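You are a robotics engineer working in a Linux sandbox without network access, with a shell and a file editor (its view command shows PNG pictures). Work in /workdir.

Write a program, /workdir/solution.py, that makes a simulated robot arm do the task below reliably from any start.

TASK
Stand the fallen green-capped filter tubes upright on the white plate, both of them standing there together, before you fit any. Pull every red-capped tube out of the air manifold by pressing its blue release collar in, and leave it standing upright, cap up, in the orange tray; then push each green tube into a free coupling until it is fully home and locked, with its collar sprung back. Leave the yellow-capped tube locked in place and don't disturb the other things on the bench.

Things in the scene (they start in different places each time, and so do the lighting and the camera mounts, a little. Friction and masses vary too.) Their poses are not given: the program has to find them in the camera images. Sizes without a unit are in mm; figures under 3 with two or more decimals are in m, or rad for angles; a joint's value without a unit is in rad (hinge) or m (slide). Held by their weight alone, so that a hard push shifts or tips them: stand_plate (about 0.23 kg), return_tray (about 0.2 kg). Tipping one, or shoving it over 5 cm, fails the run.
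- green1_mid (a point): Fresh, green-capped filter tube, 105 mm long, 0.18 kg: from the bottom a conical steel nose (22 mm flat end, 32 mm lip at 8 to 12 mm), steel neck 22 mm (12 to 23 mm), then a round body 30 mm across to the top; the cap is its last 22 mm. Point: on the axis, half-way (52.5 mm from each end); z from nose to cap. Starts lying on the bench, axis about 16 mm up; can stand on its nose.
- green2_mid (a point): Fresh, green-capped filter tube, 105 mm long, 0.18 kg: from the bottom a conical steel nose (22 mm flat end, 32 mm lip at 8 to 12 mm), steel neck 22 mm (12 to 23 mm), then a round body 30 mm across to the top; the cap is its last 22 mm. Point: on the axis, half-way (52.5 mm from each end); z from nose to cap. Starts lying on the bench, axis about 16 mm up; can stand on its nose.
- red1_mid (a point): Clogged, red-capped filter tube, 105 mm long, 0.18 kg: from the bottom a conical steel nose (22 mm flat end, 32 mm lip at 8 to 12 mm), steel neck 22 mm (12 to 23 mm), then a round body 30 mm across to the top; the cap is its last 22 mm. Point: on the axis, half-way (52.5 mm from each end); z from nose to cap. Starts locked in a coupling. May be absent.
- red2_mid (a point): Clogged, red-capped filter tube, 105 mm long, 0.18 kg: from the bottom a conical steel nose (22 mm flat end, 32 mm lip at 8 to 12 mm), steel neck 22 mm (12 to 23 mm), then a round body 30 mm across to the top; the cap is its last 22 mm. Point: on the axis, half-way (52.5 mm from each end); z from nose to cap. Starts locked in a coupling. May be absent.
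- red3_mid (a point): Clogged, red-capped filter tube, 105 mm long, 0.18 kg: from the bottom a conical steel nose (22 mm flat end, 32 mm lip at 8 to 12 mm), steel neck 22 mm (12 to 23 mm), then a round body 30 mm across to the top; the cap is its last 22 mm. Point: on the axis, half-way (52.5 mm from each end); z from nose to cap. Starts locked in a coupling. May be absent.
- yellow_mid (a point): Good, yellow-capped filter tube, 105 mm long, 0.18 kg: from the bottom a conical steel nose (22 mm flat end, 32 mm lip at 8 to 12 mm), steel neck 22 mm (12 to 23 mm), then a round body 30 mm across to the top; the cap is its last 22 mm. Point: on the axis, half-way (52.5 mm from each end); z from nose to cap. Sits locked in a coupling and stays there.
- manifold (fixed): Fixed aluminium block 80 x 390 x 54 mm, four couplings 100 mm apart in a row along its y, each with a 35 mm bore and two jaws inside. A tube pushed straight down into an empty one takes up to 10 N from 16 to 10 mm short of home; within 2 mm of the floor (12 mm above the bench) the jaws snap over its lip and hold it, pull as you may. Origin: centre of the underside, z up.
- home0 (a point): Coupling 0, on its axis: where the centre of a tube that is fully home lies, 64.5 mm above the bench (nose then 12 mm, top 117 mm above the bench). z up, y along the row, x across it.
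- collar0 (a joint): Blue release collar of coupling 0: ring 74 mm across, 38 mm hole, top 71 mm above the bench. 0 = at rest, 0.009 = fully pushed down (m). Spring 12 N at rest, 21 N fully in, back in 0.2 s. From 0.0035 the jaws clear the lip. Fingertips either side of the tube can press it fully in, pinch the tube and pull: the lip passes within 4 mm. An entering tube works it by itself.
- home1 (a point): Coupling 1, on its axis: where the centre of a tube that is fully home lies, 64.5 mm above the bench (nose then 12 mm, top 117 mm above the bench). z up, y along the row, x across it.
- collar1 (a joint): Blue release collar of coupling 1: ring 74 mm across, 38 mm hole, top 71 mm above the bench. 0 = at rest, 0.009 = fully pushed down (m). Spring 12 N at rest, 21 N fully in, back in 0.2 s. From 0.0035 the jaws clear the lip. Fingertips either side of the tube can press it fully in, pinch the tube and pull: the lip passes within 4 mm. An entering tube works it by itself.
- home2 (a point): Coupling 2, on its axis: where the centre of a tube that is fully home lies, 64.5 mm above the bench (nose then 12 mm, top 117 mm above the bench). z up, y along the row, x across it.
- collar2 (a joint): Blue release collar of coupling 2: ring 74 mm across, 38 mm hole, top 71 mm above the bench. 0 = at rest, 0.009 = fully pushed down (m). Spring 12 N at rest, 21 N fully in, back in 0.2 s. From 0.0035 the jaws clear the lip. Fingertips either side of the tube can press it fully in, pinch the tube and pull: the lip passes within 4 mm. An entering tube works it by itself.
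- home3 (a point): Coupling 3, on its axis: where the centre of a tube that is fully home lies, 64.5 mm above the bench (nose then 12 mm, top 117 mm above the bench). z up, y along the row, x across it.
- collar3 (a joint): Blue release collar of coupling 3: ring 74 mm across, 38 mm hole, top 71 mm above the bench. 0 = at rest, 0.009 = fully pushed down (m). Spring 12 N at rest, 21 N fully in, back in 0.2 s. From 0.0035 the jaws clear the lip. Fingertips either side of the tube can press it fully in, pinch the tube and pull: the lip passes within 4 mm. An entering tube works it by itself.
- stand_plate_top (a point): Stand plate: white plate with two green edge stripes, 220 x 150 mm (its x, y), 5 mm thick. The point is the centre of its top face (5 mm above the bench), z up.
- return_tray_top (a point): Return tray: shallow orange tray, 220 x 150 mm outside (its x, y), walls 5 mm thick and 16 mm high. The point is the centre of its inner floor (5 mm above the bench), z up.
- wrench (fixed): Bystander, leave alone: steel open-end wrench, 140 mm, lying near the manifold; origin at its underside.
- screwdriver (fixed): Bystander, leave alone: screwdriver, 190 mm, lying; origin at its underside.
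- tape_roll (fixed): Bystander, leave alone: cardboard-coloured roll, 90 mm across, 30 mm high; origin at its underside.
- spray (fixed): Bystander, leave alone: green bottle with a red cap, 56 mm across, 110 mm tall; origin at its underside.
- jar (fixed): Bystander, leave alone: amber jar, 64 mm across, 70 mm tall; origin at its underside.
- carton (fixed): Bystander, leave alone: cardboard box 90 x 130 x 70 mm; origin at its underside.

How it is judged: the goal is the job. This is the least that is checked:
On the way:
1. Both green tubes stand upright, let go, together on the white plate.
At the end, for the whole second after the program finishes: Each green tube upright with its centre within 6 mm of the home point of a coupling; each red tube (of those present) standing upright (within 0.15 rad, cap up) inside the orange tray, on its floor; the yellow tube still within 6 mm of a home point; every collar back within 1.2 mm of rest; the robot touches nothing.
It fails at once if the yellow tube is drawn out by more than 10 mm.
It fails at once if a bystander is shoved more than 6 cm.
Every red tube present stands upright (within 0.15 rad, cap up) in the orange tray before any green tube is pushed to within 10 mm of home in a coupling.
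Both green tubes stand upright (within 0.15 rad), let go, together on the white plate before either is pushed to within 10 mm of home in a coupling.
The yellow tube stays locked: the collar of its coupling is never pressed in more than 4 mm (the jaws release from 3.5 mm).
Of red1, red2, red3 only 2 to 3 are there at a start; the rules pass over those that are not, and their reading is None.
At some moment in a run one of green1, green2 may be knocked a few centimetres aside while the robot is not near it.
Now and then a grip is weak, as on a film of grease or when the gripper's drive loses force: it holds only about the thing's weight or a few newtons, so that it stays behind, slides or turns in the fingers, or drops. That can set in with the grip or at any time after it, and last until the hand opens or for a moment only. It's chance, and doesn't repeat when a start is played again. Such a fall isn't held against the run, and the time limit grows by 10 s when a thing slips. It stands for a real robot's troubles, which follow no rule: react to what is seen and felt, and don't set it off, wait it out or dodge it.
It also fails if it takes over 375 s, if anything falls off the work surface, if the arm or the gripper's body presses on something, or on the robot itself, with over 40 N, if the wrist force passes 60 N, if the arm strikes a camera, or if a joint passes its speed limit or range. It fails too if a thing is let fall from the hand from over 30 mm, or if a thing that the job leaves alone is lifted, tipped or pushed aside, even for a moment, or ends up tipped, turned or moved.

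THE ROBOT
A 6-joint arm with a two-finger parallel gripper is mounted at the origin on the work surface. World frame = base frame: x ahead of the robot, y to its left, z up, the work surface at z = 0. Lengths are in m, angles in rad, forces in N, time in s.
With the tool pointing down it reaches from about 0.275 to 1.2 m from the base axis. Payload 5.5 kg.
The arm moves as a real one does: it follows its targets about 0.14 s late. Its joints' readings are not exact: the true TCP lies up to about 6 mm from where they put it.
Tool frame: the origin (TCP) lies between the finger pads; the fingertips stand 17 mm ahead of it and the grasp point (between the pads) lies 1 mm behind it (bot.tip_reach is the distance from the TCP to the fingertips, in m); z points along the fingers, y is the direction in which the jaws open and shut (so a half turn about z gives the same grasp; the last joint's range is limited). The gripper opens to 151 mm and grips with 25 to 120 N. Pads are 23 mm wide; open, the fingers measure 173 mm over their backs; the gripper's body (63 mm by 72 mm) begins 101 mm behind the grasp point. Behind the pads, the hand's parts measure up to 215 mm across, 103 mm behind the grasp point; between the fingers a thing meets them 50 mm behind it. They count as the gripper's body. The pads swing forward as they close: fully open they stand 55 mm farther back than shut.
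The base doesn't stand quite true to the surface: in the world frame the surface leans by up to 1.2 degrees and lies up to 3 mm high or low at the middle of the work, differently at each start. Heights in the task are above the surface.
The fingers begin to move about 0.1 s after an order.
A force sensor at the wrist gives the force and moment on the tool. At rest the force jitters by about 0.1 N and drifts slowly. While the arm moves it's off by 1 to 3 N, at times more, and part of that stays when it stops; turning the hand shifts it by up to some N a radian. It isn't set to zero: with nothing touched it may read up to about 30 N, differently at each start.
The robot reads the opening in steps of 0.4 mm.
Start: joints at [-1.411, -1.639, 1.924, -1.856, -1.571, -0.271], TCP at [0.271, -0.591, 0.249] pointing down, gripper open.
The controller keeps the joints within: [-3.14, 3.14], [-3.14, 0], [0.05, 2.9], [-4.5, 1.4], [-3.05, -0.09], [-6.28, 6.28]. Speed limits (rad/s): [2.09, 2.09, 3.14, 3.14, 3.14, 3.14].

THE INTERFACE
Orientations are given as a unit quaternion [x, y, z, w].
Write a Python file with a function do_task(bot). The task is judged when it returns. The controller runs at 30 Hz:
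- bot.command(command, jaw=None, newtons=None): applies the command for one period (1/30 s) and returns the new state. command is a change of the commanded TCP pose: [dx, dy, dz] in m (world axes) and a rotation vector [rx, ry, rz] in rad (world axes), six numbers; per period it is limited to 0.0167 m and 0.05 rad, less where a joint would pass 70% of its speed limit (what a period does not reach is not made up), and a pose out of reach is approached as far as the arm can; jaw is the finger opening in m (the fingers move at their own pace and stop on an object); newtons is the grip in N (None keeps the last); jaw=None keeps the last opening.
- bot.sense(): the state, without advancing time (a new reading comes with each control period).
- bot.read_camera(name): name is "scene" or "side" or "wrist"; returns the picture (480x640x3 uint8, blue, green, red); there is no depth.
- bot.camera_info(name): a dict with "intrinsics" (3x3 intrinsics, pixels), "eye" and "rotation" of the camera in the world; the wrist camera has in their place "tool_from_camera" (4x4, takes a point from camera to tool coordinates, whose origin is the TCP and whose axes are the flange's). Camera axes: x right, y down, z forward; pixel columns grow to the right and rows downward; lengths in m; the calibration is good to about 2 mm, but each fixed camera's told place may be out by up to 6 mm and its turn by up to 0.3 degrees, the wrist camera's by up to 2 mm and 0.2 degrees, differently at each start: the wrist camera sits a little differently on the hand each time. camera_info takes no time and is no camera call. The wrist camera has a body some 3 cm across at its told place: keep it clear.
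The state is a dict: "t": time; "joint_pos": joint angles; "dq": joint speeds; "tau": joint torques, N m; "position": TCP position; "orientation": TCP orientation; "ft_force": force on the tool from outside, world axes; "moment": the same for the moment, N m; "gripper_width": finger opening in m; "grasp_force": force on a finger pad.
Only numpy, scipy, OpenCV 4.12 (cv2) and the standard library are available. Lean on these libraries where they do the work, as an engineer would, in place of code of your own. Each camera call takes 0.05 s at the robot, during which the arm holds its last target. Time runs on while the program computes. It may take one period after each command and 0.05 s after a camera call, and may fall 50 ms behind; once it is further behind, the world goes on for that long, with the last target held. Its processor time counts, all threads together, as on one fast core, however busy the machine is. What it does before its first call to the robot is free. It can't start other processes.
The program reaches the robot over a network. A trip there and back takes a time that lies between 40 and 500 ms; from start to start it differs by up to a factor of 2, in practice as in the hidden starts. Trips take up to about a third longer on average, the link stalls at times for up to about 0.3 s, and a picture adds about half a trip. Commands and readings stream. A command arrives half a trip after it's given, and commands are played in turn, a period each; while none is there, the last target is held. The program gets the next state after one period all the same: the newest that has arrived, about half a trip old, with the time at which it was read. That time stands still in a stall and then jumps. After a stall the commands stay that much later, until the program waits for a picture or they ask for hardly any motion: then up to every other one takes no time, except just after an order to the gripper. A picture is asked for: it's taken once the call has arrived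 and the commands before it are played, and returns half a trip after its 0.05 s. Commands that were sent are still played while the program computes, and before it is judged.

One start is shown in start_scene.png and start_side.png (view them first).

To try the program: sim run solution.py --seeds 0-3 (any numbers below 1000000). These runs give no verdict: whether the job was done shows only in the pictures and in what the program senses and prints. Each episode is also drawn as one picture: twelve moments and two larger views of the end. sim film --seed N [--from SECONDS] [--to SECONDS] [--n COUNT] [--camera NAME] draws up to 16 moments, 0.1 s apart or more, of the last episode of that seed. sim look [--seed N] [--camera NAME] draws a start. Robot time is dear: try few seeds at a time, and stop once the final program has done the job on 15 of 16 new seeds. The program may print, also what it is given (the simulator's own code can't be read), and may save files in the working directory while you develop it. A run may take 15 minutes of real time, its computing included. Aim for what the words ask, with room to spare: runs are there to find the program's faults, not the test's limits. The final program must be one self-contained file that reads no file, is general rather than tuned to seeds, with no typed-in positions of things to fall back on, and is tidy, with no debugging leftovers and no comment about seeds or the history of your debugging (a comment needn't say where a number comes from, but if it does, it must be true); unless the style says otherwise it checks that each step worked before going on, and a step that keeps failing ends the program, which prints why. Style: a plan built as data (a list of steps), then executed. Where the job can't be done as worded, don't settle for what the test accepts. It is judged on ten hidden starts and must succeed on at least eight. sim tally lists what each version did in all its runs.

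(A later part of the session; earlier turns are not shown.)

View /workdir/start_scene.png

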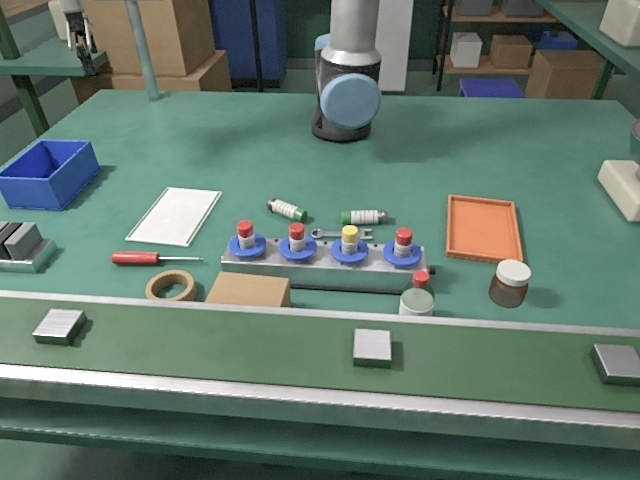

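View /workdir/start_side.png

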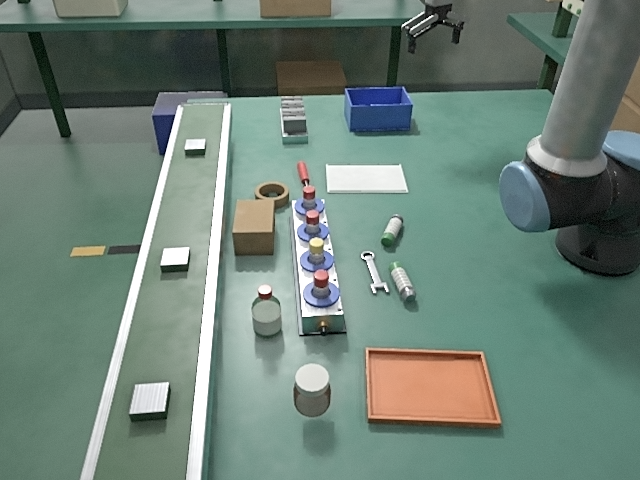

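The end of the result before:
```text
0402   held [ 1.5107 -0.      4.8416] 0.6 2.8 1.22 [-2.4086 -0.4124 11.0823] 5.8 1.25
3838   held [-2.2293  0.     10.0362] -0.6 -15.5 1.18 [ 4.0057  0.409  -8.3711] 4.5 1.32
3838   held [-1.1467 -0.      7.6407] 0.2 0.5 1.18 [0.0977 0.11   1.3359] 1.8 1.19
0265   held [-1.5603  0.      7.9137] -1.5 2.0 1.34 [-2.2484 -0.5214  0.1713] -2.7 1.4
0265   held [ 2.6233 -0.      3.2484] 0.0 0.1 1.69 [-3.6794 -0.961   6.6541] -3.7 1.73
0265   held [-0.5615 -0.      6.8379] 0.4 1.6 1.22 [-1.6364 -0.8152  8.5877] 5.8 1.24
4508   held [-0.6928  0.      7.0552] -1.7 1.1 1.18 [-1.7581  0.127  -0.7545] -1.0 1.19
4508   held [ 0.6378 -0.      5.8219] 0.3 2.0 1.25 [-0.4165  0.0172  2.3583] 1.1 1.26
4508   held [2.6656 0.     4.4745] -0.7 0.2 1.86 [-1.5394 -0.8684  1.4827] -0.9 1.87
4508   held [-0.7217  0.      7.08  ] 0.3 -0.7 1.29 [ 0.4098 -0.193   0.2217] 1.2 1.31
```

```bash
cd /workdir; cat f_job.py
```

```bash
cd /workdir; cat d_arm.py e_bench.py; sed -n 10,60p a_head.py; sim tally
```

```text
# ---------------------------------------------------------------------------- the job

class Job:
    """The robot's knowledge of the bench, and the actions that the steps of the plan are made of."""

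    def __init__(self, bot):
        self.arm = Arm(bot)
        self.layout, self.tubes, self.lay_by_spots = None, [], []
        self.last_look = None

    def coloured(self, colour):
        return [tube for tube in self.tubes if tube.colour == colour]

    def others(self, tube):
        return [other for other in self.tubes if other is not tube]

    # ------------------------------------------------------------------------ moving

    def pose_for(self, hand):
        """The pose of a hand frame, with the yaw that takes the least turning."""
        pose, yaw = pose_of(hand), self.arm.pose[5]
        pose[5] = yaw + wrap(pose[5] - yaw)
        if abs(pose[5]) > YAW_LIMIT:
            pose[5] = wrap(pose[5])
        return pose

    def row_yaw(self):
        """The nearer of the two yaws at which the jaws open along the row of couplings."""
        yaws = wrap(bearing(self.layout.inward) + np.array([0, np.pi]))
        yaws = [yaw for yaw in np.r_[yaws, yaws - 2 * np.pi, yaws + 2 * np.pi] if abs(yaw) < YAW_LIMIT]
        return min(yaws, key=lambda yaw: abs(yaw - self.arm.pose[5]))

    def travel(self, goal, jaw=None):
        """Take the empty hand to a pose, over everything on the bench."""
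        arm = self.arm
        if arm.pose[2] < TRAVEL_HEIGHT - 0.005:
            arm.go_to(at_height(arm.pose, TRAVEL_HEIGHT), 0.25)
        above = shifted(goal, max(TRAVEL_HEIGHT - goal[2], 0) * UP)
        arm.move(above, jaw=jaw)
        if jaw is not None and goal[2] < above[2]:
            arm.open(jaw)
        if goal[2] < above[2]:
            arm.move(goal, 0.2)

    def clearance(self, hand, opening, tube, held=None):
        """Least gap between the hand, with what it holds, and everything but the tube."""
        centres, radii = hand_spheres(opening)
        if held:
            centres, radii = (np.concatenate(pair) for pair in zip((centres, radii), tube_spheres(held)))
        return (self.layout.gaps(transform(hand, centres), self.others(tube)) - radii).min()

    def carry(self, tube, held, goal):
        """Take the held tube to a pose by the lowest clear route, checking that it stays in the hand."""
        start, reach = self.arm.pose, np.linalg.norm(held.at(0))
        for height, detour in product((0.055, 0.085, 0.135), (False, True)):
            ends = [shifted(pose, max(height + reach - pose[2], 0) * UP) for pose in (start, goal)]
            vias = [shifted(pose, 0.1 * self.layout.inward) for pose in ends
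                    if self.layout.coupling_at(pose[:3]) is not None]
            route = [ends[0], *(vias if detour else []), ends[1]]
            if all(self.clearance(hand_frame(a + u * (b - a)), JAW_HOLDING, tube, held) > 0.01
                   for a, b in zip(route, route[1:]) for u in np.linspace(0, 1, 16)):
                break
        for pose in [*route, goal]:
            if np.abs(pose - self.arm.pose).max() > 0.0005:
                self.arm.move(pose, 0.22)
                self.check_held(tube)
                tube.pose = held.moved(hand_frame(pose))

    def let_go(self):
        self.arm.open(JAW_CLEAR)
        self.arm.go_to(at_height(self.arm.pose, max(TRAVEL_HEIGHT, self.arm.pose[2])), 0.2)

    # ------------------------------------------------------------------------ looking

    def sight(self, view, colour):
        return TubeSight(view.image, view.camera(self.arm.calibration), colour)

    def look_at(self, point, height=TRAVEL_HEIGHT, aside=0.0, yaw=None, jaw=JAW_CLEAR):
        """A wrist picture with the point ahead of the fingers, and a little slant on upright things."""
        yaw = self.arm.pose[5] if yaw is None else yaw
        ahead = 0.025 if point[2] > 0.04 else 0.055
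        spot = at_height(point, height) - ahead * heading(yaw) + aside * heading(yaw + np.pi / 2)
        spot[:2] *= max(1.0, (WRIST_MIN_RADIUS + 0.04) / np.hypot(*spot[:2]))
        self.travel(hand_pose(spot, yaw), jaw)
        self.last_look = (self.arm.wrist_view(), self.arm.pose)
        return self.last_look[0]

    def unclaimed(self, view, colour, claimed):
        """Tubes of a colour in a picture, other than those at the claimed poses."""
        sight = self.sight(view, colour)
        taken = [sight.camera.project(pose.at(CAP_MIDDLE)) for pose in claimed]
        found = [fit_resting(sight, pixel, self.layout.floor_at) for pixel in sight.cap_pixels()
                 if all(np.linalg.norm(pixel - other) > 18 for other in taken)]
        # From above, a bottle's cap passes for a standing tube; bystanders are outside the room.
        return [pose for pose in found
                if pose and (pose.tilt > UPRIGHT_TILT or self.layout.depth_in_room(pose.mid) > 0)]

    def search(self, colour, near, claimed):
        """Yield the tubes seen from a series of places over the bench, nearest to a point first."""
        layout = self.layout
        spots = [layout.aisle + a * layout.along + b * layout.inward
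                 for a, b in product((0, -0.33, 0.33), (0.0, -0.2, 0.15, -0.36))]
        for spot in [near] + sorted(spots, key=lambda spot: np.linalg.norm((spot - near)[:2])):
            view = self.look_at(at_height(spot, 0.0), SURVEY_HEIGHT, jaw=JAW_WIDE)
            found = self.unclaimed(view, colour, claimed)
            yield from sorted(found, key=lambda pose: np.linalg.norm(pose.mid - near))

    def confirm(self, tube):
        """The tube's exact pose, if a single picture shows it as it was left."""
        view, taken_from = self.last_look
        row_col = view.camera(self.arm.calibration).project(np.array([tube.pose.at(0.03), tube.pose.at(TUBE_LENGTH)]))
        in_couplings = self.layout.coupling_at(tube.pose.mid) is not None
        reusable = (taken_from is self.arm.pose and taken_from[2] < SURVEY_HEIGHT and not in_couplings
                    and ((row_col > 40) & (row_col < [600, CLEAR_VIEW_ROWS - 25])).all())
        for fresh in ([False, True] if reusable else [True]):
            if fresh:
                view = self.look_at(tube.pose.mid, yaw=self.row_yaw() if in_couplings else None)
            sight = self.sight(view, tube.colour)
            pose = fit_level([sight], fit_level([sight], tube.pose))
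            if sight.shows(pose) and (pose.tilt < UPRIGHT_TILT or pose.score > 1.35):
                return pose
        return None

    def measure(self, tube, rough):
        """The tube's pose from two pictures, however it stands, leans or lies."""
        height = max(TRAVEL_HEIGHT, rough.at(TUBE_LENGTH)[2] + 0.065)
        sights = [self.sight(self.look_at(rough.mid, height, aside), tube.colour) for aside in (0.07, -0.07)]
        pose = fit_in_stereo(sights, rough.at(CAP_MIDDLE))
        if pose is None or any(np.linalg.norm(pose.mid - other.pose.mid) < 0.02 for other in self.others(tube)):
            return None
        floor = self.layout.floor_at(pose.mid)
        if pose.tilt < UPRIGHT_TILT:
            nose = pose.at(0)[2]
            return standing_at(pose.mid, floor if nose < floor + 0.007 else nose)
        if abs(pose.axis[2]) < 0.1 and pose.mid[2] < floor + LYING_HEIGHT + 0.007:
            return fit_level(sights, TubePose(at_height(pose.mid, floor + LYING_HEIGHT), heading(bearing(pose.axis))))
        return pose

    def locate(self, tube):
        """Bring the tube's pose up to date, searching the bench for it if need be."""
        pose = self.confirm(tube) if tube.certain else None
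        if pose is None and self.layout.coupling_at(tube.pose.mid) is not None:
            pose = self.measure(tube, standing_at(tube.pose.mid, HOME_NOSE))
        if pose is None:
            claimed = [other.pose for other in self.others(tube)]
            sightings = self.search(tube.colour, tube.pose.mid, claimed)
            pose = next(filter(None, (self.measure(tube, rough) for rough in sightings)), None)
        if pose is None:
            raise StepFailed(f"{tube.name} is nowhere to be seen")
        tube.pose, tube.certain = pose, True

    def coupling_in(self, view, index):
        """The centre of a coupling as its collar shows it in a close picture."""
        camera, centre = view.camera(self.arm.calibration), self.layout.couplings[index]
        _, pixels, _ = find_edges(SHAPES["manifold"], self.layout.places["manifold"], view, camera, 5)
        rim = np.array([camera.point_at_height(p, COLLAR_TOP)[:2] for p in pixels]).reshape(-1, 2)
        rim = rim[np.linalg.norm(rim - centre[:2], axis=1) < COLLAR_RADIUS + 0.008]
        if len(rim) < 10:
            return centre
        fit = least_squares(lambda x: np.r_[np.linalg.norm(rim - x[:2], axis=1) - x[2], x[2] - COLLAR_RADIUS],
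                            [*centre[:2], COLLAR_RADIUS], loss="soft_l1", f_scale=0.0003)
        return at_height(fit.x, 0.0)

    def check_held(self, tube):
        if not self.arm.holds_tube:
            self.let_go()
            raise StepFailed(f"{tube.name} is not in the hand")

    def see_held(self, tube, held):
        """Take a picture; returns it and the tube's pose in the hand, which may have slipped."""
        view = self.arm.wrist_view()
        self.check_held(tube)
        sight = TubeSight(view.image, Camera(view.intrinsics, self.arm.calibration.mount), tube.colour)
        seen = fit_in_hand(sight, held)
        DBG[-1] = ("held", self.arm.state["t"]) + DBG[-1][2:]
        if seen is not held:
            print(f"{tube.name} has shifted in the fingers")
        return view, seen

    # ------------------------------------------------------------------------ taking and putting

    def grip(self, tube):
        """Close on the tube; returns its pose in tool coordinates."""
        arm, opening = self.arm, self.arm.opening
        tube.certain = False
        arm.close()
        if arm.holds_tube and arm.state["grasp_force"] < GRIP / 2:
            print(f"the grip on {tube.name} feels weak; gripping again")
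            arm.open(opening)
            arm.close()
        self.check_held(tube)
        held = tube.pose.moved(np.linalg.inv(hand_frame(np.r_[arm.position, arm.pose[3:]])))
        return TubePose(held.mid * [1, 0, 1], unit(held.axis * [1, 0, 1]))

    def grasps(self, pose):
        """Yield ways to grasp a tube, best first: (hand frame, least reach of the tips past its axis)."""
        if pose.tilt < UPRIGHT_TILT:
            for turn in np.radians([0, 30, -30, 60, -60, 90]):
                yield hand_frame(hand_pose(pose.at(GRIP_AT_TOP), self.arm.pose[5] + turn)), None
            return
        # The hand leans so as to share the tube's tilt between picking it up and standing it up.
        # Where there is no room for that it points straight down, and the tube is first laid aside.
        jaw = unit(np.cross(UP, pose.axis))
        for angle, depth in [(pose.tilt / 2, 0.008), (pose.tilt / 2 + 0.1, 0.008), (pose.tilt, 0.002)]:
            fingers = Rotation.from_rotvec(-angle * jaw).apply(-pose.axis)
            for from_nose, side in product((0.055, 0.068, 0.044) if angle > 0.5 else (GRIP_AT_TOP,), (1, -1)):
                hand = np.eye(4)
                hand[:3] = np.c_[np.cross(side * jaw, fingers), side * jaw, fingers, pose.at(from_nose)]
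                yield hand, depth

    def choose_grasp(self, tube):
        """The first grasp that is in reach and clear of other things: (hand frame, opening)."""
        for mind_bystanders, margin in ((True, 0.0035), (True, 0.001), (False, 0.001)):
            for (hand, depth), opening in product(self.grasps(tube.pose), (JAW_CLEAR, JAW_SNUG)):
                if not reachable(hand) or not (mind_bystanders or hand[2, 2] < -0.97):
                    continue
                centres, radii = (np.concatenate(parts) for parts in zip(*map(hand_spheres, (opening, JAW_HOLDING))))
                needed = np.where(radii > 0.012, 0.012, margin) + radii
                points = transform(hand, centres)
                most = 0.0 if depth is None else hand[2, 3] - points[radii == 0, 2].min() - depth
                for rise in np.arange(0, most + 1e-6, 0.0005):
                    if all((self.layout.gaps(points + rise * UP - back * hand[:3, 2], self.others(tube),
                                             mind_bystanders) >= needed).all() for back in (0, 0.02, 0.04, 0.065)):
                        hand[2, 3] += rise
                        return hand, opening
        raise StepFailed(f"there is no room to grasp {tube.name}")

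    def pick(self, tube):
        """Grasp a loose tube, standing or fallen; returns its pose in tool coordinates."""
        arm = self.arm
        hand, opening = self.choose_grasp(tube)
        fingers, goal = hand[:3, 2], self.pose_for(hand)
        self.travel(shifted(goal, -0.065 * fingers), opening)
        if tube.pose.tilt > UPRIGHT_TILT:
            sight = self.sight(arm.wrist_view(), tube.colour)
            seen = fit_level([sight], tube.pose)
            print("   hover", (seen.mid-tube.pose.mid)*1000, round(seen.score,2), opening, goal)
            if not sight.shows(seen):
                tube.certain = False
                raise StepFailed(f"{tube.name} has moved")
            goal, tube.pose = shifted(goal, seen.mid - tube.pose.mid), seen
            arm.move(shifted(goal, -0.04 * fingers), 0.15)
            arm.move(goal, 0.1)
            arm.tare()
            touch = arm.feel(-UP, 0.012, 5.0)
            if touch is not None:
                print("   touched", (touch-goal[:3])*1000)
                arm.go_to(touch + 0.0015 * UP + (tip_reach(opening) - tip_reach(JAW_HOLDING)) * fingers)
            arm.hold(5)
        else:
            arm.move(goal, 0.1)
            arm.tare()
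        return self.grip(tube)

    def pull(self, tube, index):
        """Press the collar in with the fingertips, pinch the tube and draw it past the jaws."""
        arm = self.arm
        view = self.look_at(tube.pose.mid, yaw=self.row_yaw()) if self.last_look[1] is not arm.pose else self.last_look[0]
        centre, yaw = self.coupling_in(view, index), self.row_yaw()
        print("   coupling", (centre-self.layout.couplings[index])*1000, (tube.pose.mid-centre)*1000)
        on_collar = COLLAR_TOP + tip_reach(JAW_SNUG)
        self.travel(hand_pose(at_height(centre, on_collar + 0.006), yaw), JAW_SNUG)
        arm.tare()
        touch = arm.feel(-UP, 0.013, 6.0, lead=0.0035)
        if touch is None:
            raise StepFailed("the collar is not where it was seen")
        print("   collar", (touch[2]-on_collar)*1000)
        swing = tip_reach(JAW_HOLDING) - tip_reach(JAW_SNUG)
        arm.go_to(at_height(centre, touch[2] - COLLAR_TRAVEL + swing - 0.0005), 0.02)
        arm.catch_up()
        self.correct_height(touch[2] - on_collar)
        print("   pressed", arm.force)
        tube.pose = standing_at(centre, HOME_NOSE)
        held = self.grip(tube)
        print("   gripped", arm.force, arm.state["grasp_force"])
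        if arm.feel(UP, 0.008, 15.0, lead=0.0015) is not None:
            self.let_go()
            raise StepFailed(f"{tube.name} is still locked in")
        return held

    def correct_height(self, error):
        """The bench is felt to lie higher than it looks: the wrist camera sits that much farther back."""
        old, lift = self.arm.calibration, partial(frame, Rotation.identity())
        self.arm.recalibrate(Calibration(old.bench @ lift(error * UP), lift(-error * UP) @ old.mount))

    def draw_clear(self, tube, held):
        """Lift a tube straight out of its coupling, however far it may have slid in the fingers."""
        for _ in range(3):
            short = COLLAR_TOP + 0.015 - held.moved(hand_frame(self.arm.pose)).at(0)[2]
            if short < 0.004:
                break
            self.arm.go_to(self.arm.pose[:3] + short * UP, 0.08)
            _, held = self.see_held(tube, held)
        return held

    def placings(self, held, spots, upright):
        """Yield hand frames that put the held tube on one of the spots: (rank of the spot, frame)."""
        for (rank, spot), turn in product(enumerate(spots), np.radians(np.arange(0, 360, 15))):
            jaw, tool_jaw = heading(turn), np.eye(3)[1]
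            axis = UP if upright else np.cross(UP, jaw)
            mid = spot + (TUBE_LENGTH / 2 if upright else LYING_HEIGHT) * UP
            for side in (1,) if upright else (1, -1):
                turned = (np.c_[axis, side * jaw, np.cross(axis, side * jaw)]
                          @ np.c_[held.axis, tool_jaw, np.cross(held.axis, tool_jaw)].T)
                if upright or abs(axis @ self.layout.along) > 0.95:
                    yield rank, frame(Rotation.from_matrix(turned), mid - turned @ held.mid)

    def choose_placing(self, tube, held, site):
        """Hand pose that stands the tube on the site or, if this grasp cannot, lays it on the open bench."""
        offsets = [(0.055, 0), (-0.055, 0)] if site == "plate" else [(0.065, 0), (0, 0), (-0.065, 0)]
        offsets += list(product((0.07, -0.07, 0.035, -0.035, 0), (0.035, -0.035)))
        slots = [transform(self.layout.frames[site], np.array([x, y, SITE_FLOOR])) for x, y in offsets]
        options = []
        for spots, upright in ((slots, True), (self.lay_by_spots, False)):
            gaps = self.layout.gaps(np.array(spots) + 0.045 * UP, self.others(tube))
            spots = [spot for spot, gap in zip(spots, gaps) if gap > 0.036][:5]
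            for rank, hand in self.placings(held, spots, upright):
                if reachable(hand):
                    centres, radii = hand_spheres(JAW_CLEAR)
                    gaps = self.layout.gaps(transform(hand, centres), self.others(tube)) - radii
                    tight, pose = gaps[radii > 0.012].min(), self.pose_for(hand)
                    cramped = max(0.008 - (gaps.min() if upright else tight), 0.0)
                    turning = np.linalg.norm(pose[3:] - self.arm.pose[3:])
                    cost = 2 * rank + 0.3 * turning - 60 * min(tight, 0.035) + (0 if upright else 20) + 1e4 * cramped
                    options.append((cost, pose, upright))
        return min(options, key=lambda option: option[0])[1:]

    def put(self, tube, held, site):
        """Carry the held tube over, set it down by feel and let go."""
        arm = self.arm
        for _ in range(3):
            goal, upright = self.choose_placing(tube, held, site)
            self.carry(tube, held, shifted(goal, 0.045 * UP))
            planned, (_, held) = held, self.see_held(tube, held)
            if held.axis @ planned.axis > np.cos(0.05):
                break
        goal = shifted(goal, planned.moved(hand_frame(goal)).mid - held.moved(hand_frame(goal)).mid)
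        standoff = 0.008 if held is planned else 0.012
        arm.move(shifted(goal, standoff * UP), 0.1)
        arm.tare()
        tube.pose = held.moved(hand_frame(goal))
        self.check_held(tube)
        touch = arm.feel(-UP, 2 * standoff, 4.0, lead=0.0014)
        print("   put", goal, None if touch is None else (touch-goal[:3])*1000)
        if touch is not None:
            arm.go_to(at_height(arm.pose, touch[2]))
        self.let_go()
        tube.pose, tube.certain = standing_at(tube.pose.mid, SITE_FLOOR) if upright else tube.pose, True

    def push_home(self, tube, held):
        """Push the held tube, already in line with its coupling, to the floor and tug it to test the lock."""
        arm = self.arm

        def short_of_home():
            return held.moved(hand_frame(arm.pose)).at(0)[2] - HOME_NOSE

        stop = None
        for short, lead in ((0.024, 0.006), (0.007, 0.003), (-0.006, FINE_LEAD)):
            if stop is None and short_of_home() > short:
                stop = arm.feel(-UP, short_of_home() - short, 21.0, lead, comply=True)
        print("   pushed", short_of_home()*1000, stop, arm.force)
        locked = False
        if stop is not None:
            arm.go_to(at_height(arm.pose, stop[2]))
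            arm.catch_up()
            taut = arm.feel(UP, 0.005, 7.0) if short_of_home() < 0.006 else None
            print("   tug", None if taut is None else (taut-stop)*1000, arm.force)
            locked = taut is not None
            arm.go_to(at_height(arm.pose, stop[2] + 0.0007))
        tube.pose = standing_at(arm.pose, HOME_NOSE)
        self.let_go()
        if not locked:
            raise StepFailed(f"{tube.name} has not locked")
        tube.certain = True

    # ------------------------------------------------------------------------ steps

    def survey(self):
        """Find manifold, plate, tray and tubes, and calibrate the bench plane and the wrist camera."""
        arm, told = self.arm, self.arm.calibration
        views = [arm.fixed_view(name) for name in ("scene", "side")]
        rough = {name: match_shape(shape, views, told, *WORK_AREA, 0.005, np.radians(np.arange(0, 180, 5)))
                 for name, shape in SHAPES.items()}
        first, last = sorted(("plate", "tray"), key=lambda name: np.linalg.norm(rough[name][:2] - arm.pose[:2]))
        across = rough["manifold"][2] - np.pi / 2
        # Turning the hand about its own axis over the manifold shows where the camera sits on it.
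        stations = [(first, SURVEY_HEIGHT, 0.05, 0.0)]
        stations += [("manifold", 0.21, 0.0, across + turn) for turn in (0, np.pi / 2, np.pi)]
        stations += [(last, SURVEY_HEIGHT, 0.05, np.pi)]
        sightings = []
        for name, height, ahead, yaw in stations:
            self.travel(hand_pose(at_height(rough[name], height) - ahead * heading(yaw), yaw), JAW_WIDE)
            view, yaws = arm.wrist_view(), rough[name][2] + np.radians(np.arange(-8, 9))
            sightings.append((name, view, match_shape(SHAPES[name], [view], told, rough[name][:2],
                                                      (0.03, 0.03), 0.002, yaws)))
        calibration, places = adjust_layout(sightings, told.mount)
        print("   cal", calibration.bench[2], (calibration.mount-told.mount)[:3,3]*1000, places)
        arm.recalibrate(calibration)
        self.layout, self.tubes = Layout(places), []

        over_manifold = [view for name, view, _ in sightings if name == "manifold"]
        for coupling, colour in product(self.layout.couplings, ("red", "yellow")):
            cap = at_height(coupling, HOME_NOSE + TUBE_LENGTH) + 0.006 * heading(np.arange(6.0))
            share = [sample(colour_mask(v.image, colour), v.camera(calibration).project(cap[None])).mean()
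                     for v in over_manifold]
            if np.median(share) > 0.5:
                name = f"{colour} tube {len(self.coloured(colour)) + 1}"
                self.tubes.append(Tube(name, colour, standing_at(coupling, HOME_NOSE)))

        greens = []
        for pose in self.search("green", self.layout.aisle, greens):
            greens.append(pose)
            if len(greens) == 2:
                break
        if len(greens) < 2 or len(self.coloured("red")) < 2 or len(self.coloured("yellow")) != 1:
            raise StepFailed("not every tube can be seen")
        self.tubes += [Tube(f"green tube {k + 1}", "green", pose) for k, pose in enumerate(greens)]
        self.lay_by_spots = [at_height(pose.mid, 0.0) for pose in greens]
        self.lay_by_spots += [self.layout.aisle + 0.05 * self.layout.inward + a * self.layout.along
                              for a in (0, -0.12, 0.12)]

    def stands_on(self, tube, site):
        return (tube.pose.tilt < UPRIGHT_TILT and self.layout.on_site(site, tube.pose.mid, 0.02)
                and tube.pose.at(0)[2] < SITE_FLOOR + 0.004)

    def in_coupling(self, tube):
        return self.layout.coupling_at(tube.pose.mid) if tube.pose.tilt < UPRIGHT_TILT else None

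    def stand(self, tube, site):
        """Stand a tube on the plate or in the tray, from wherever it is."""
        self.locate(tube)
        if self.stands_on(tube, site):
            return
        index = self.in_coupling(tube)
        locked = index is not None and tube.pose.at(0)[2] < HOME_NOSE + 0.007
        held = self.pull(tube, index) if locked else self.pick(tube)
        if index is not None:
            held = self.draw_clear(tube, held)
        self.put(tube, held, site)
        self.locate(tube)
        if not self.stands_on(tube, site):
            raise StepFailed(f"{tube.name} does not stand on the {site} yet")

    def check_standing(self, colour, site):
        """See all tubes of a colour standing on their site together; stand up any that has fallen."""
        tubes = sorted(self.coloured(colour), key=lambda tube: np.linalg.norm(tube.pose.mid - self.arm.pose[:3]))
        for tube in tubes:
            self.locate(tube)
            if not self.stands_on(tube, site):
                self.stand(tube, site)
                raise StepFailed(f"{tube.name} had to be stood up again")

    def fit(self, tube):
        """Push a green tube into a free coupling until it is locked."""
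        arm = self.arm
        self.locate(tube)
        if tube.pose.tilt > UPRIGHT_TILT:
            self.stand(tube, "plate")
        index = self.in_coupling(tube)
        held = self.pick(tube)
        if index is None:
            taken = [self.in_coupling(other) for other in self.others(tube)]
            index = min((k for k in range(len(COUPLING_OFFSETS)) if k not in taken),
                        key=lambda k: np.linalg.norm(self.layout.couplings[k] - tube.pose.mid))
            above = at_height(self.layout.couplings[index], COLLAR_TOP + 0.055)
            self.carry(tube, held, self.hand_holding(held, above))
            view, held = self.see_held(tube, held)
            if held.axis @ -UP < np.cos(0.1) or held.at(TUBE_LENGTH)[2] > 0.0:
                self.put(tube, held, "plate")
                raise StepFailed(f"{tube.name} had to be set down to take a new grip")
            centre = self.coupling_in(view, index)
            print("   coupling", (centre-self.layout.couplings[index])*1000)
            arm.move(self.hand_holding(held, at_height(centre, COLLAR_TOP + 0.004)), 0.1)
            arm.tare()
            self.check_held(tube)
        self.push_home(tube, held)

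    def hand_holding(self, held, nose):
        """Pose, at the present yaw, that holds the tube upright with its nose at a point."""
        lean = np.arctan2(held.axis[0], -held.axis[2])
        hand = hand_frame(hand_pose(nose, self.arm.pose[5])) @ frame(Rotation.from_euler("y", lean), np.zeros(3))
        hand[:3, 3] -= hand[:3, :3] @ held.at(0)
        return self.pose_for(hand)

    def check_fitted(self):
        """See the green and yellow tubes home in their couplings; fit again any green one that is not."""
        for tube in self.coloured("green") + self.coloured("yellow"):
            self.locate(tube)
            if self.in_coupling(tube) is None or abs(tube.pose.at(0)[2] - HOME_NOSE) > 0.005:
                if tube.colour == "green":
                    self.fit(tube)
                raise StepFailed(f"{tube.name} was not home")


# ---------------------------------------------------------------------------- the plan

@dataclass
class Step:
    title: str
    action: Callable
    arguments: tuple = ()


def build_plan(job):
    greens, reds = job.coloured("green"), job.coloured("red")
    check_plate = Step("check the plate", job.check_standing, ("green", "plate"))
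    check_tray = Step("check the tray", job.check_standing, ("red", "tray"))
    return [
        *(Step(f"stand {tube.name} on the plate", job.stand, (tube, "plate")) for tube in greens),
        check_plate,
        *(Step(f"move {tube.name} to the tray", job.stand, (tube, "tray")) for tube in reds),
        check_tray,
        check_plate,
        *(Step(f"fit {tube.name}", job.fit, (tube,)) for tube in greens),
        Step("check the manifold", job.check_fitted),
        check_tray,
    ]


def execute(job, plan):
    """Run the steps in turn, trying each again if it fails; returns whether all were done."""
    for step in plan:
        for _ in range(ATTEMPTS):
            try:
                step.action(*step.arguments)
                print(f"{job.arm.state['t']:5.1f} s  done: {step.title}")
                break
            except StepFailed as failure:
                print(f"{job.arm.state['t']:5.1f} s  {step.title}: {failure}")
        else:
            print(f"giving up: '{step.title}' failed {ATTEMPTS} times")
            return False
    return True


def do_task(bot):
    job = Job(bot)
    if execute(job, [Step("survey the bench", job.survey)]) and execute(job, build_plan(job)):
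        print("the job is done")
    job.arm.hold(10)
```

```text
# ---------------------------------------------------------------------------- arm

class Arm:
    """Streams hand poses to the robot, and reads its senses, in the bench frame."""

    def __init__(self, bot):
        self.bot = bot
        self.state = bot.sense()
        self.sent = self.reported()
        self.pose = pose_of(self.sent)
        self.zero, self.picture_times = np.zeros(3), []
        self.wrist_info = bot.camera_info("wrist")
        self.calibration = Calibration(np.eye(4), np.array(self.wrist_info["tool_from_camera"]))

    def reported(self):
        return frame(Rotation.from_quat(self.state["orientation"]), self.state["position"])

    def recalibrate(self, calibration):
        self.calibration, yaw = calibration, self.pose[5]
        self.pose = pose_of(np.linalg.inv(calibration.bench) @ self.sent)
        self.pose[5] = yaw + wrap(self.pose[5] - yaw)

    @property
    def position(self):
        return transform(np.linalg.inv(self.calibration.bench), np.array(self.state["position"]))

    @property
    def opening(self):
        return self.state["gripper_width"]

    @property
    def force(self):
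        return np.array(self.state["ft_force"]) @ self.calibration.bench[:3, :3] - self.zero

    @property
    def delay(self):
        """Time from a command to the reading that shows it: a trip over the link plus the arm's lag."""
        return max(np.median(self.picture_times) - 0.05, 0.06) / 1.5 + 0.18

    def send(self, pose, jaw=None, newtons=None):
        target = self.calibration.bench @ hand_frame(pose)
        turn = Rotation.from_matrix(target[:3, :3] @ self.sent[:3, :3].T).as_rotvec()
        self.state = self.bot.command(np.r_[target[:3, 3] - self.sent[:3, 3], turn], jaw=jaw, newtons=newtons)
        self.pose, self.sent = np.array(pose), target

    def hold(self, periods):
        for _ in range(periods):
            self.send(self.pose)

    def move(self, goal, speed=0.35, jaw=None):
        """A straight move with smooth ends, slow enough for every joint. Does not wait for the arm."""
        start, change = self.pose, goal - self.pose
        wrists = np.array([transform(hand_frame(start + u * change), -WRIST_SETBACK * UP)[:2]
                           for u in np.linspace(0, 1, 9)])
        sweep = 8 * np.max(np.linalg.norm(np.diff(wrists, axis=0), axis=1) / np.linalg.norm(wrists[1:], axis=1))
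        cruise = max(np.linalg.norm(change[:3]) / speed, np.linalg.norm(change[3:]) / 1.35,
                     np.linalg.norm(change[3:5]) / 0.8, sweep / 0.9)
        ramp = np.hanning(int(np.clip(cruise / PERIOD, 4, 12)) + 2)
        rates = np.convolve(np.ones(int(cruise / PERIOD) + 1), ramp[1:-1])
        for u in np.cumsum(rates) / rates.sum():
            self.send(start + u * change, jaw)

    def settle(self):
        """Wait until the readings show the arm at rest on its target; make up any shortfall."""
        for period in range(90):
            self.hold(1)
            error = np.linalg.norm(self.position - self.pose[:3])
            overdue = period * PERIOD > self.delay + 0.8
            if np.abs(self.state["dq"]).max() < 0.01 and error < (0.002 if overdue else 0.0003):
                return
        goal, self.sent = self.pose, self.reported()
        self.recalibrate(self.calibration)
        self.move(goal, 0.1)
        self.catch_up()

    def catch_up(self):
        """Wait until the readings show the effect of every command given so far."""
        self.hold(int(self.delay / PERIOD) + 4)

    def mean_force(self, periods=3):
        readings = []
        for _ in range(periods):
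            self.hold(1)
            readings.append(self.force)
        return np.mean(readings, axis=0)

    def tare(self):
        self.settle()
        self.zero = self.zero + self.mean_force()

    def feel(self, direction, distance, limit, lead=FINE_LEAD, comply=False):
        """Advance until a force over the limit is met; returns where that was, or None at the end.

        The arm is stiff and the readings are late, so the command runs at most `lead` ahead of
        the last reading. With `comply` the hand also gives way to sideways force.
        """
        start, advance, aside = self.pose, 0.0, np.zeros(3)
        pace, creep = lead / self.delay * PERIOD, 0.0005 * PERIOD
        before = self.position
        for _ in range(int(3 * distance / pace) + 120):
            resistance = -self.force @ direction
            lateral = self.force + resistance * direction
            if resistance > limit or np.linalg.norm(lateral) > 25:
                return (before + self.position) / 2
            reached = (self.position - start[:3]) @ direction
            if advance == distance and reached + max(resistance, 0) / STIFFNESS > distance - 0.25 * lead:
                break
            advance = min(np.clip(reached + lead, advance + creep, advance + pace), distance)
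            excess = np.linalg.norm(lateral) - 3.0 - 0.5 * abs(resistance)
            if comply and excess > 0:
                aside += unit(lateral) * excess / STIFFNESS * PERIOD / self.delay
            before = self.position
            self.send(shifted(start, advance * direction + aside))
        return None

    def go_to(self, point, speed=0.1):
        self.move(np.r_[point, self.pose[3:]], speed)

    def open(self, width):
        self.send(self.pose, width)
        for _ in range(90):
            self.hold(1)
            if abs(self.opening - width) < 0.002:
                return
        raise StepFailed("the jaws do not open")

    def close(self):
        """Close the jaws and wait until they have stopped."""
        start, widths = self.opening, {}
        self.send(self.pose, 0.0, GRIP)
        for _ in range(90):
            self.hold(1)
            widths[self.state["t"]] = self.opening
            recent = list(widths.values())[-5:]
            if max(recent) < start - 0.002 and np.ptp(recent) < 0.0005:
                return

    @property
    def holds_tube(self):
        return 0.015 < self.opening < 0.036

    def picture(self, name):
        asked = self.state["t"]
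        image = self.bot.read_camera(name)
        self.state = self.bot.sense()
        self.picture_times.append(self.state["t"] - asked)
        return image

    def fixed_view(self, name):
        info = self.bot.camera_info(name)
        pose = frame(Rotation.from_quat(info["rotation"]), info["eye"])
        return View(self.picture(name), np.array(info["intrinsics"]), pose, on_wrist=False)

    def wrist_view(self):
        self.settle()
        image = self.picture("wrist")
        return View(image, np.array(self.wrist_info["intrinsics"]), self.reported(), on_wrist=True)


# ---------------------------------------------------------------------------- what is on the bench

@dataclass(eq=False)
class Tube:
    """A tube as last seen or left; `certain` is false once it may have ended up some other way."""
    name: str
    colour: str
    pose: TubePose
    certain: bool = True


def hand_spheres(opening):
    """Centres (tool frame) and radii of spheres that stand for the hand; the first 18 are the fingertips."""
    inner, tip = opening / 2, tip_reach(opening)
    rows = [(x, side * (inner + y), tip, 0.0) for side in (-1, 1)
            for x in (-PAD_HALF, 0, PAD_HALF) for y in (0, FINGER_THICKNESS / 2, FINGER_THICKNESS)]
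    for side, x in product((-1, 1), (-0.007, 0.007)):
        rows += [(x, side * (inner + 0.0055), tip - 0.012, 0.005), (x, side * (inner + 0.0055), tip - 0.028, 0.006),
                 (x, side * (inner + 0.012), tip - 0.045, 0.010), (x, side * (inner + 0.017), tip - 0.066, 0.016),
                 (x, side * (inner / 2 + 0.025), -0.09, 0.020)]
    rows += [(0, 0, -z, 0.05) for z in (0.14, 0.19, 0.25)] + [(0.087, 0.018, -0.206, 0.025), (0, 0, -0.35, 0.08)]
    rows = np.array(rows)
    return rows[:, :3], rows[:, 3]


def tube_spheres(pose):
    return np.array([pose.at(s) for s in np.linspace(0.012, TUBE_LENGTH - 0.012, 6)]), np.full(6, LIP_RADIUS)


class Layout:
    """Manifold, plate and tray, and the free room among them."""

    def __init__(self, places):
        self.frames = {name: flat_frame(place) for name, place in places.items()}
        self.places = places
        manifold = self.frames["manifold"]
        self.couplings = [transform(manifold, np.array([x, 0, 0])) for x in COUPLING_OFFSETS]
        self.along = manifold[:3, 0]
        self.inward = -manifold[:3, 1] * np.sign(manifold[:3, 1] @ manifold[:3, 3])
        self.aisle = manifold[:3, 3] + 0.19 * self.inward

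        walls = [(side * (SITE_HALF - TRAY_WALL / 2) * across, np.where(across, TRAY_WALL / 2, SITE_HALF))
                 for side in (-1, 1) for across in np.eye(2)]
        self.blocks = [("manifold", (0, 0), MANIFOLD_HALF, COLLAR_TOP), ("plate", (0, 0), SITE_HALF, SITE_FLOOR),
                       ("tray", (0, 0), SITE_HALF, SITE_FLOOR)] + [("tray", *wall, TRAY_RIM) for wall in walls]

        # Bystanders are not located: all but the room round the three things, and from there
        # towards the robot, is taken to be filled to the height of the tallest.
        signs = np.array([[1, 1], [1, -1], [-1, 1], [-1, -1]])
        corners = np.vstack([transform(self.frames[name], np.c_[signs * (half + 0.03), np.zeros(4)])
                             for name, _, half, _ in self.blocks[:3]])
        self.room = ConvexHull(np.vstack([corners, corners + 0.2 * self.inward])[:, :2]).equations

    def local(self, name, points):
        return transform(np.linalg.inv(self.frames[name]), points)

    def on_site(self, name, point, margin=0.0):
        return (np.abs(self.local(name, point)[:2]) < SITE_HALF - margin).all()

    def coupling_at(self, point):
        distances = [np.linalg.norm((point - coupling)[:2]) for coupling in self.couplings]
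        return int(np.argmin(distances)) if min(distances) < 0.012 else None

    def floor_at(self, point):
        if self.coupling_at(point) is not None:
            return HOME_NOSE
        return SITE_FLOOR if self.on_site("plate", point) or self.on_site("tray", point) else 0.0

    def depth_in_room(self, points):
        return -(points[..., :2] @ self.room[:, :2].T + self.room[:, 2]).max(axis=-1)

    def gaps(self, points, tubes, mind_bystanders=True):
        """Distance of each point from the bench and from everything on it."""
        gaps = [points[:, 2]]
        for name, centre, half, top in self.blocks:
            beyond = np.abs(self.local(name, points) - [*centre, 0]) - [*half, top]
            gaps.append(np.linalg.norm(np.maximum(beyond, 0), axis=1) + np.minimum(beyond.max(axis=1), 0))
        for tube in tubes:
            offset = points - tube.pose.mid
            along = offset @ tube.pose.axis
            radial = np.linalg.norm(offset - along[:, None] * tube.pose.axis, axis=1)
            beyond = np.c_[np.abs(along) - TUBE_LENGTH / 2, radial - LIP_RADIUS]
            gaps.append(np.linalg.norm(np.maximum(beyond, 0), axis=1) + np.minimum(beyond.max(axis=1), 0))
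        if mind_bystanders:
            gaps.append(np.maximum(self.depth_in_room(points), points[:, 2] - TALLEST_BYSTANDER))
        return np.min(gaps, axis=0)


def reachable(hand):
    wrist = transform(hand, -WRIST_SETBACK * UP)
    return -hand[2, 2] > np.cos(MAX_SWING) and np.hypot(*wrist[:2]) > WRIST_MIN_RADIUS


then swung about a horizontal rotation vector.
"""
from dataclasses import dataclass
from functools import partial
from itertools import product
from typing import Callable

import cv2
import numpy as np
from scipy.optimize import least_squares
from scipy.spatial import ConvexHull
from scipy.spatial.transform import Rotation

# Tube, measured along its axis from the nose.
TUBE_LENGTH, TUBE_RADIUS, LIP_RADIUS, LYING_HEIGHT = 0.105, 0.015, 0.016, 0.0155
CAP_START, CAP_MIDDLE = 0.083, 0.094
RINGS = np.array([0.033, 0.043, 0.053, 0.063, 0.073])

# Manifold, plate and tray.
COUPLING_OFFSETS = np.array([-0.15, -0.05, 0.05, 0.15])
COLLAR_TOP, COLLAR_RADIUS, COLLAR_TRAVEL = 0.071, 0.037, 0.009
MANIFOLD_HALF, HOME_NOSE = np.array([0.195, 0.040]), 0.012
SITE_HALF = np.array([0.110, 0.075])
SITE_FLOOR, TRAY_RIM, TRAY_WALL = 0.005, 0.016, 0.005

# Hand and arm.
PERIOD = 1 / 30
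TIP_REACH, PAD_HALF, FINGER_THICKNESS, FINGER_LINK = 0.017, 0.0115, 0.011, 0.080
JAW_WIDE, JAW_CLEAR, JAW_SNUG, JAW_HOLDING = 0.150, 0.050, 0.039, 0.029
GRIP = 40.0
WRIST_SETBACK, WRIST_MIN_RADIUS, YAW_LIMIT, MAX_SWING = 0.382, 0.295, 4.3, 1.0
STIFFNESS = 25000.0  # N/m with which the arm resists being held off its target
FINE_LEAD = 0.0012  # how far a command may run ahead of the readings near a hard stop
CLEAR_VIEW_ROWS = 240  # rows of the wrist picture that the fingers never cover

# Working heights and rules.
TRAVEL_HEIGHT, SURVEY_HEIGHT, TALLEST_BYSTANDER = 0.175, 0.27, 0.115
GRIP_AT_TOP = 0.086
UPRIGHT_TILT = 0.13
ATTEMPTS = 6
WORK_AREA = ((0.65, 0.0), (0.40, 0.65))  # centre and half size of the part of the bench that is in reach and in view

UP = np.array([0.0, 0.0, 1.0])


class StepFailed(Exception):
    """A step did not do what it should; the message says what was seen or felt."""


# ---------------------------------------------------------------------------- geometry

version 1, probe.py: 1 runs, on seeds 1; peak wrist force 1 N, highest fall 0 mm, largest shift of a thing to be left alone 0 mm
version 2, probe.py: 2 runs, on seeds 3-4; peak wrist force 4 N, highest fall 0 mm, largest shift of a thing to be left alone 0 mm
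version 3, dev.py: 1 runs, on seeds 3; peak wrist force 60 N, highest fall 0 mm, largest shift of a thing to be left alone 0 mm
version 4, dev.py: 1 runs, on seeds 3; peak wrist force 33 N, highest fall 0 mm, largest shift of a thing to be left alone 0 mm
version 5, dev.py: 1 runs, on seeds 3; peak wrist force 24 N, highest fall 142 mm, largest shift of a thing to be left alone 0 mm
version 6, dev.py: 1 runs, on seeds 3; peak wrist force 35 N, highest fall 0 mm, largest shift of a thing to be left alone 0 mm
version 7, dev.py: 1 runs, on seeds 4; peak wrist force 24 N, highest fall 0 mm, largest shift of a thing to be left alone 0 mm
version 8, dev.py: 4 runs, on seeds 10-13; peak wrist force 37 N, highest fall 15 mm, largest shift of a thing to be left alone 0 mm
The program as it stands hasn't run.
```

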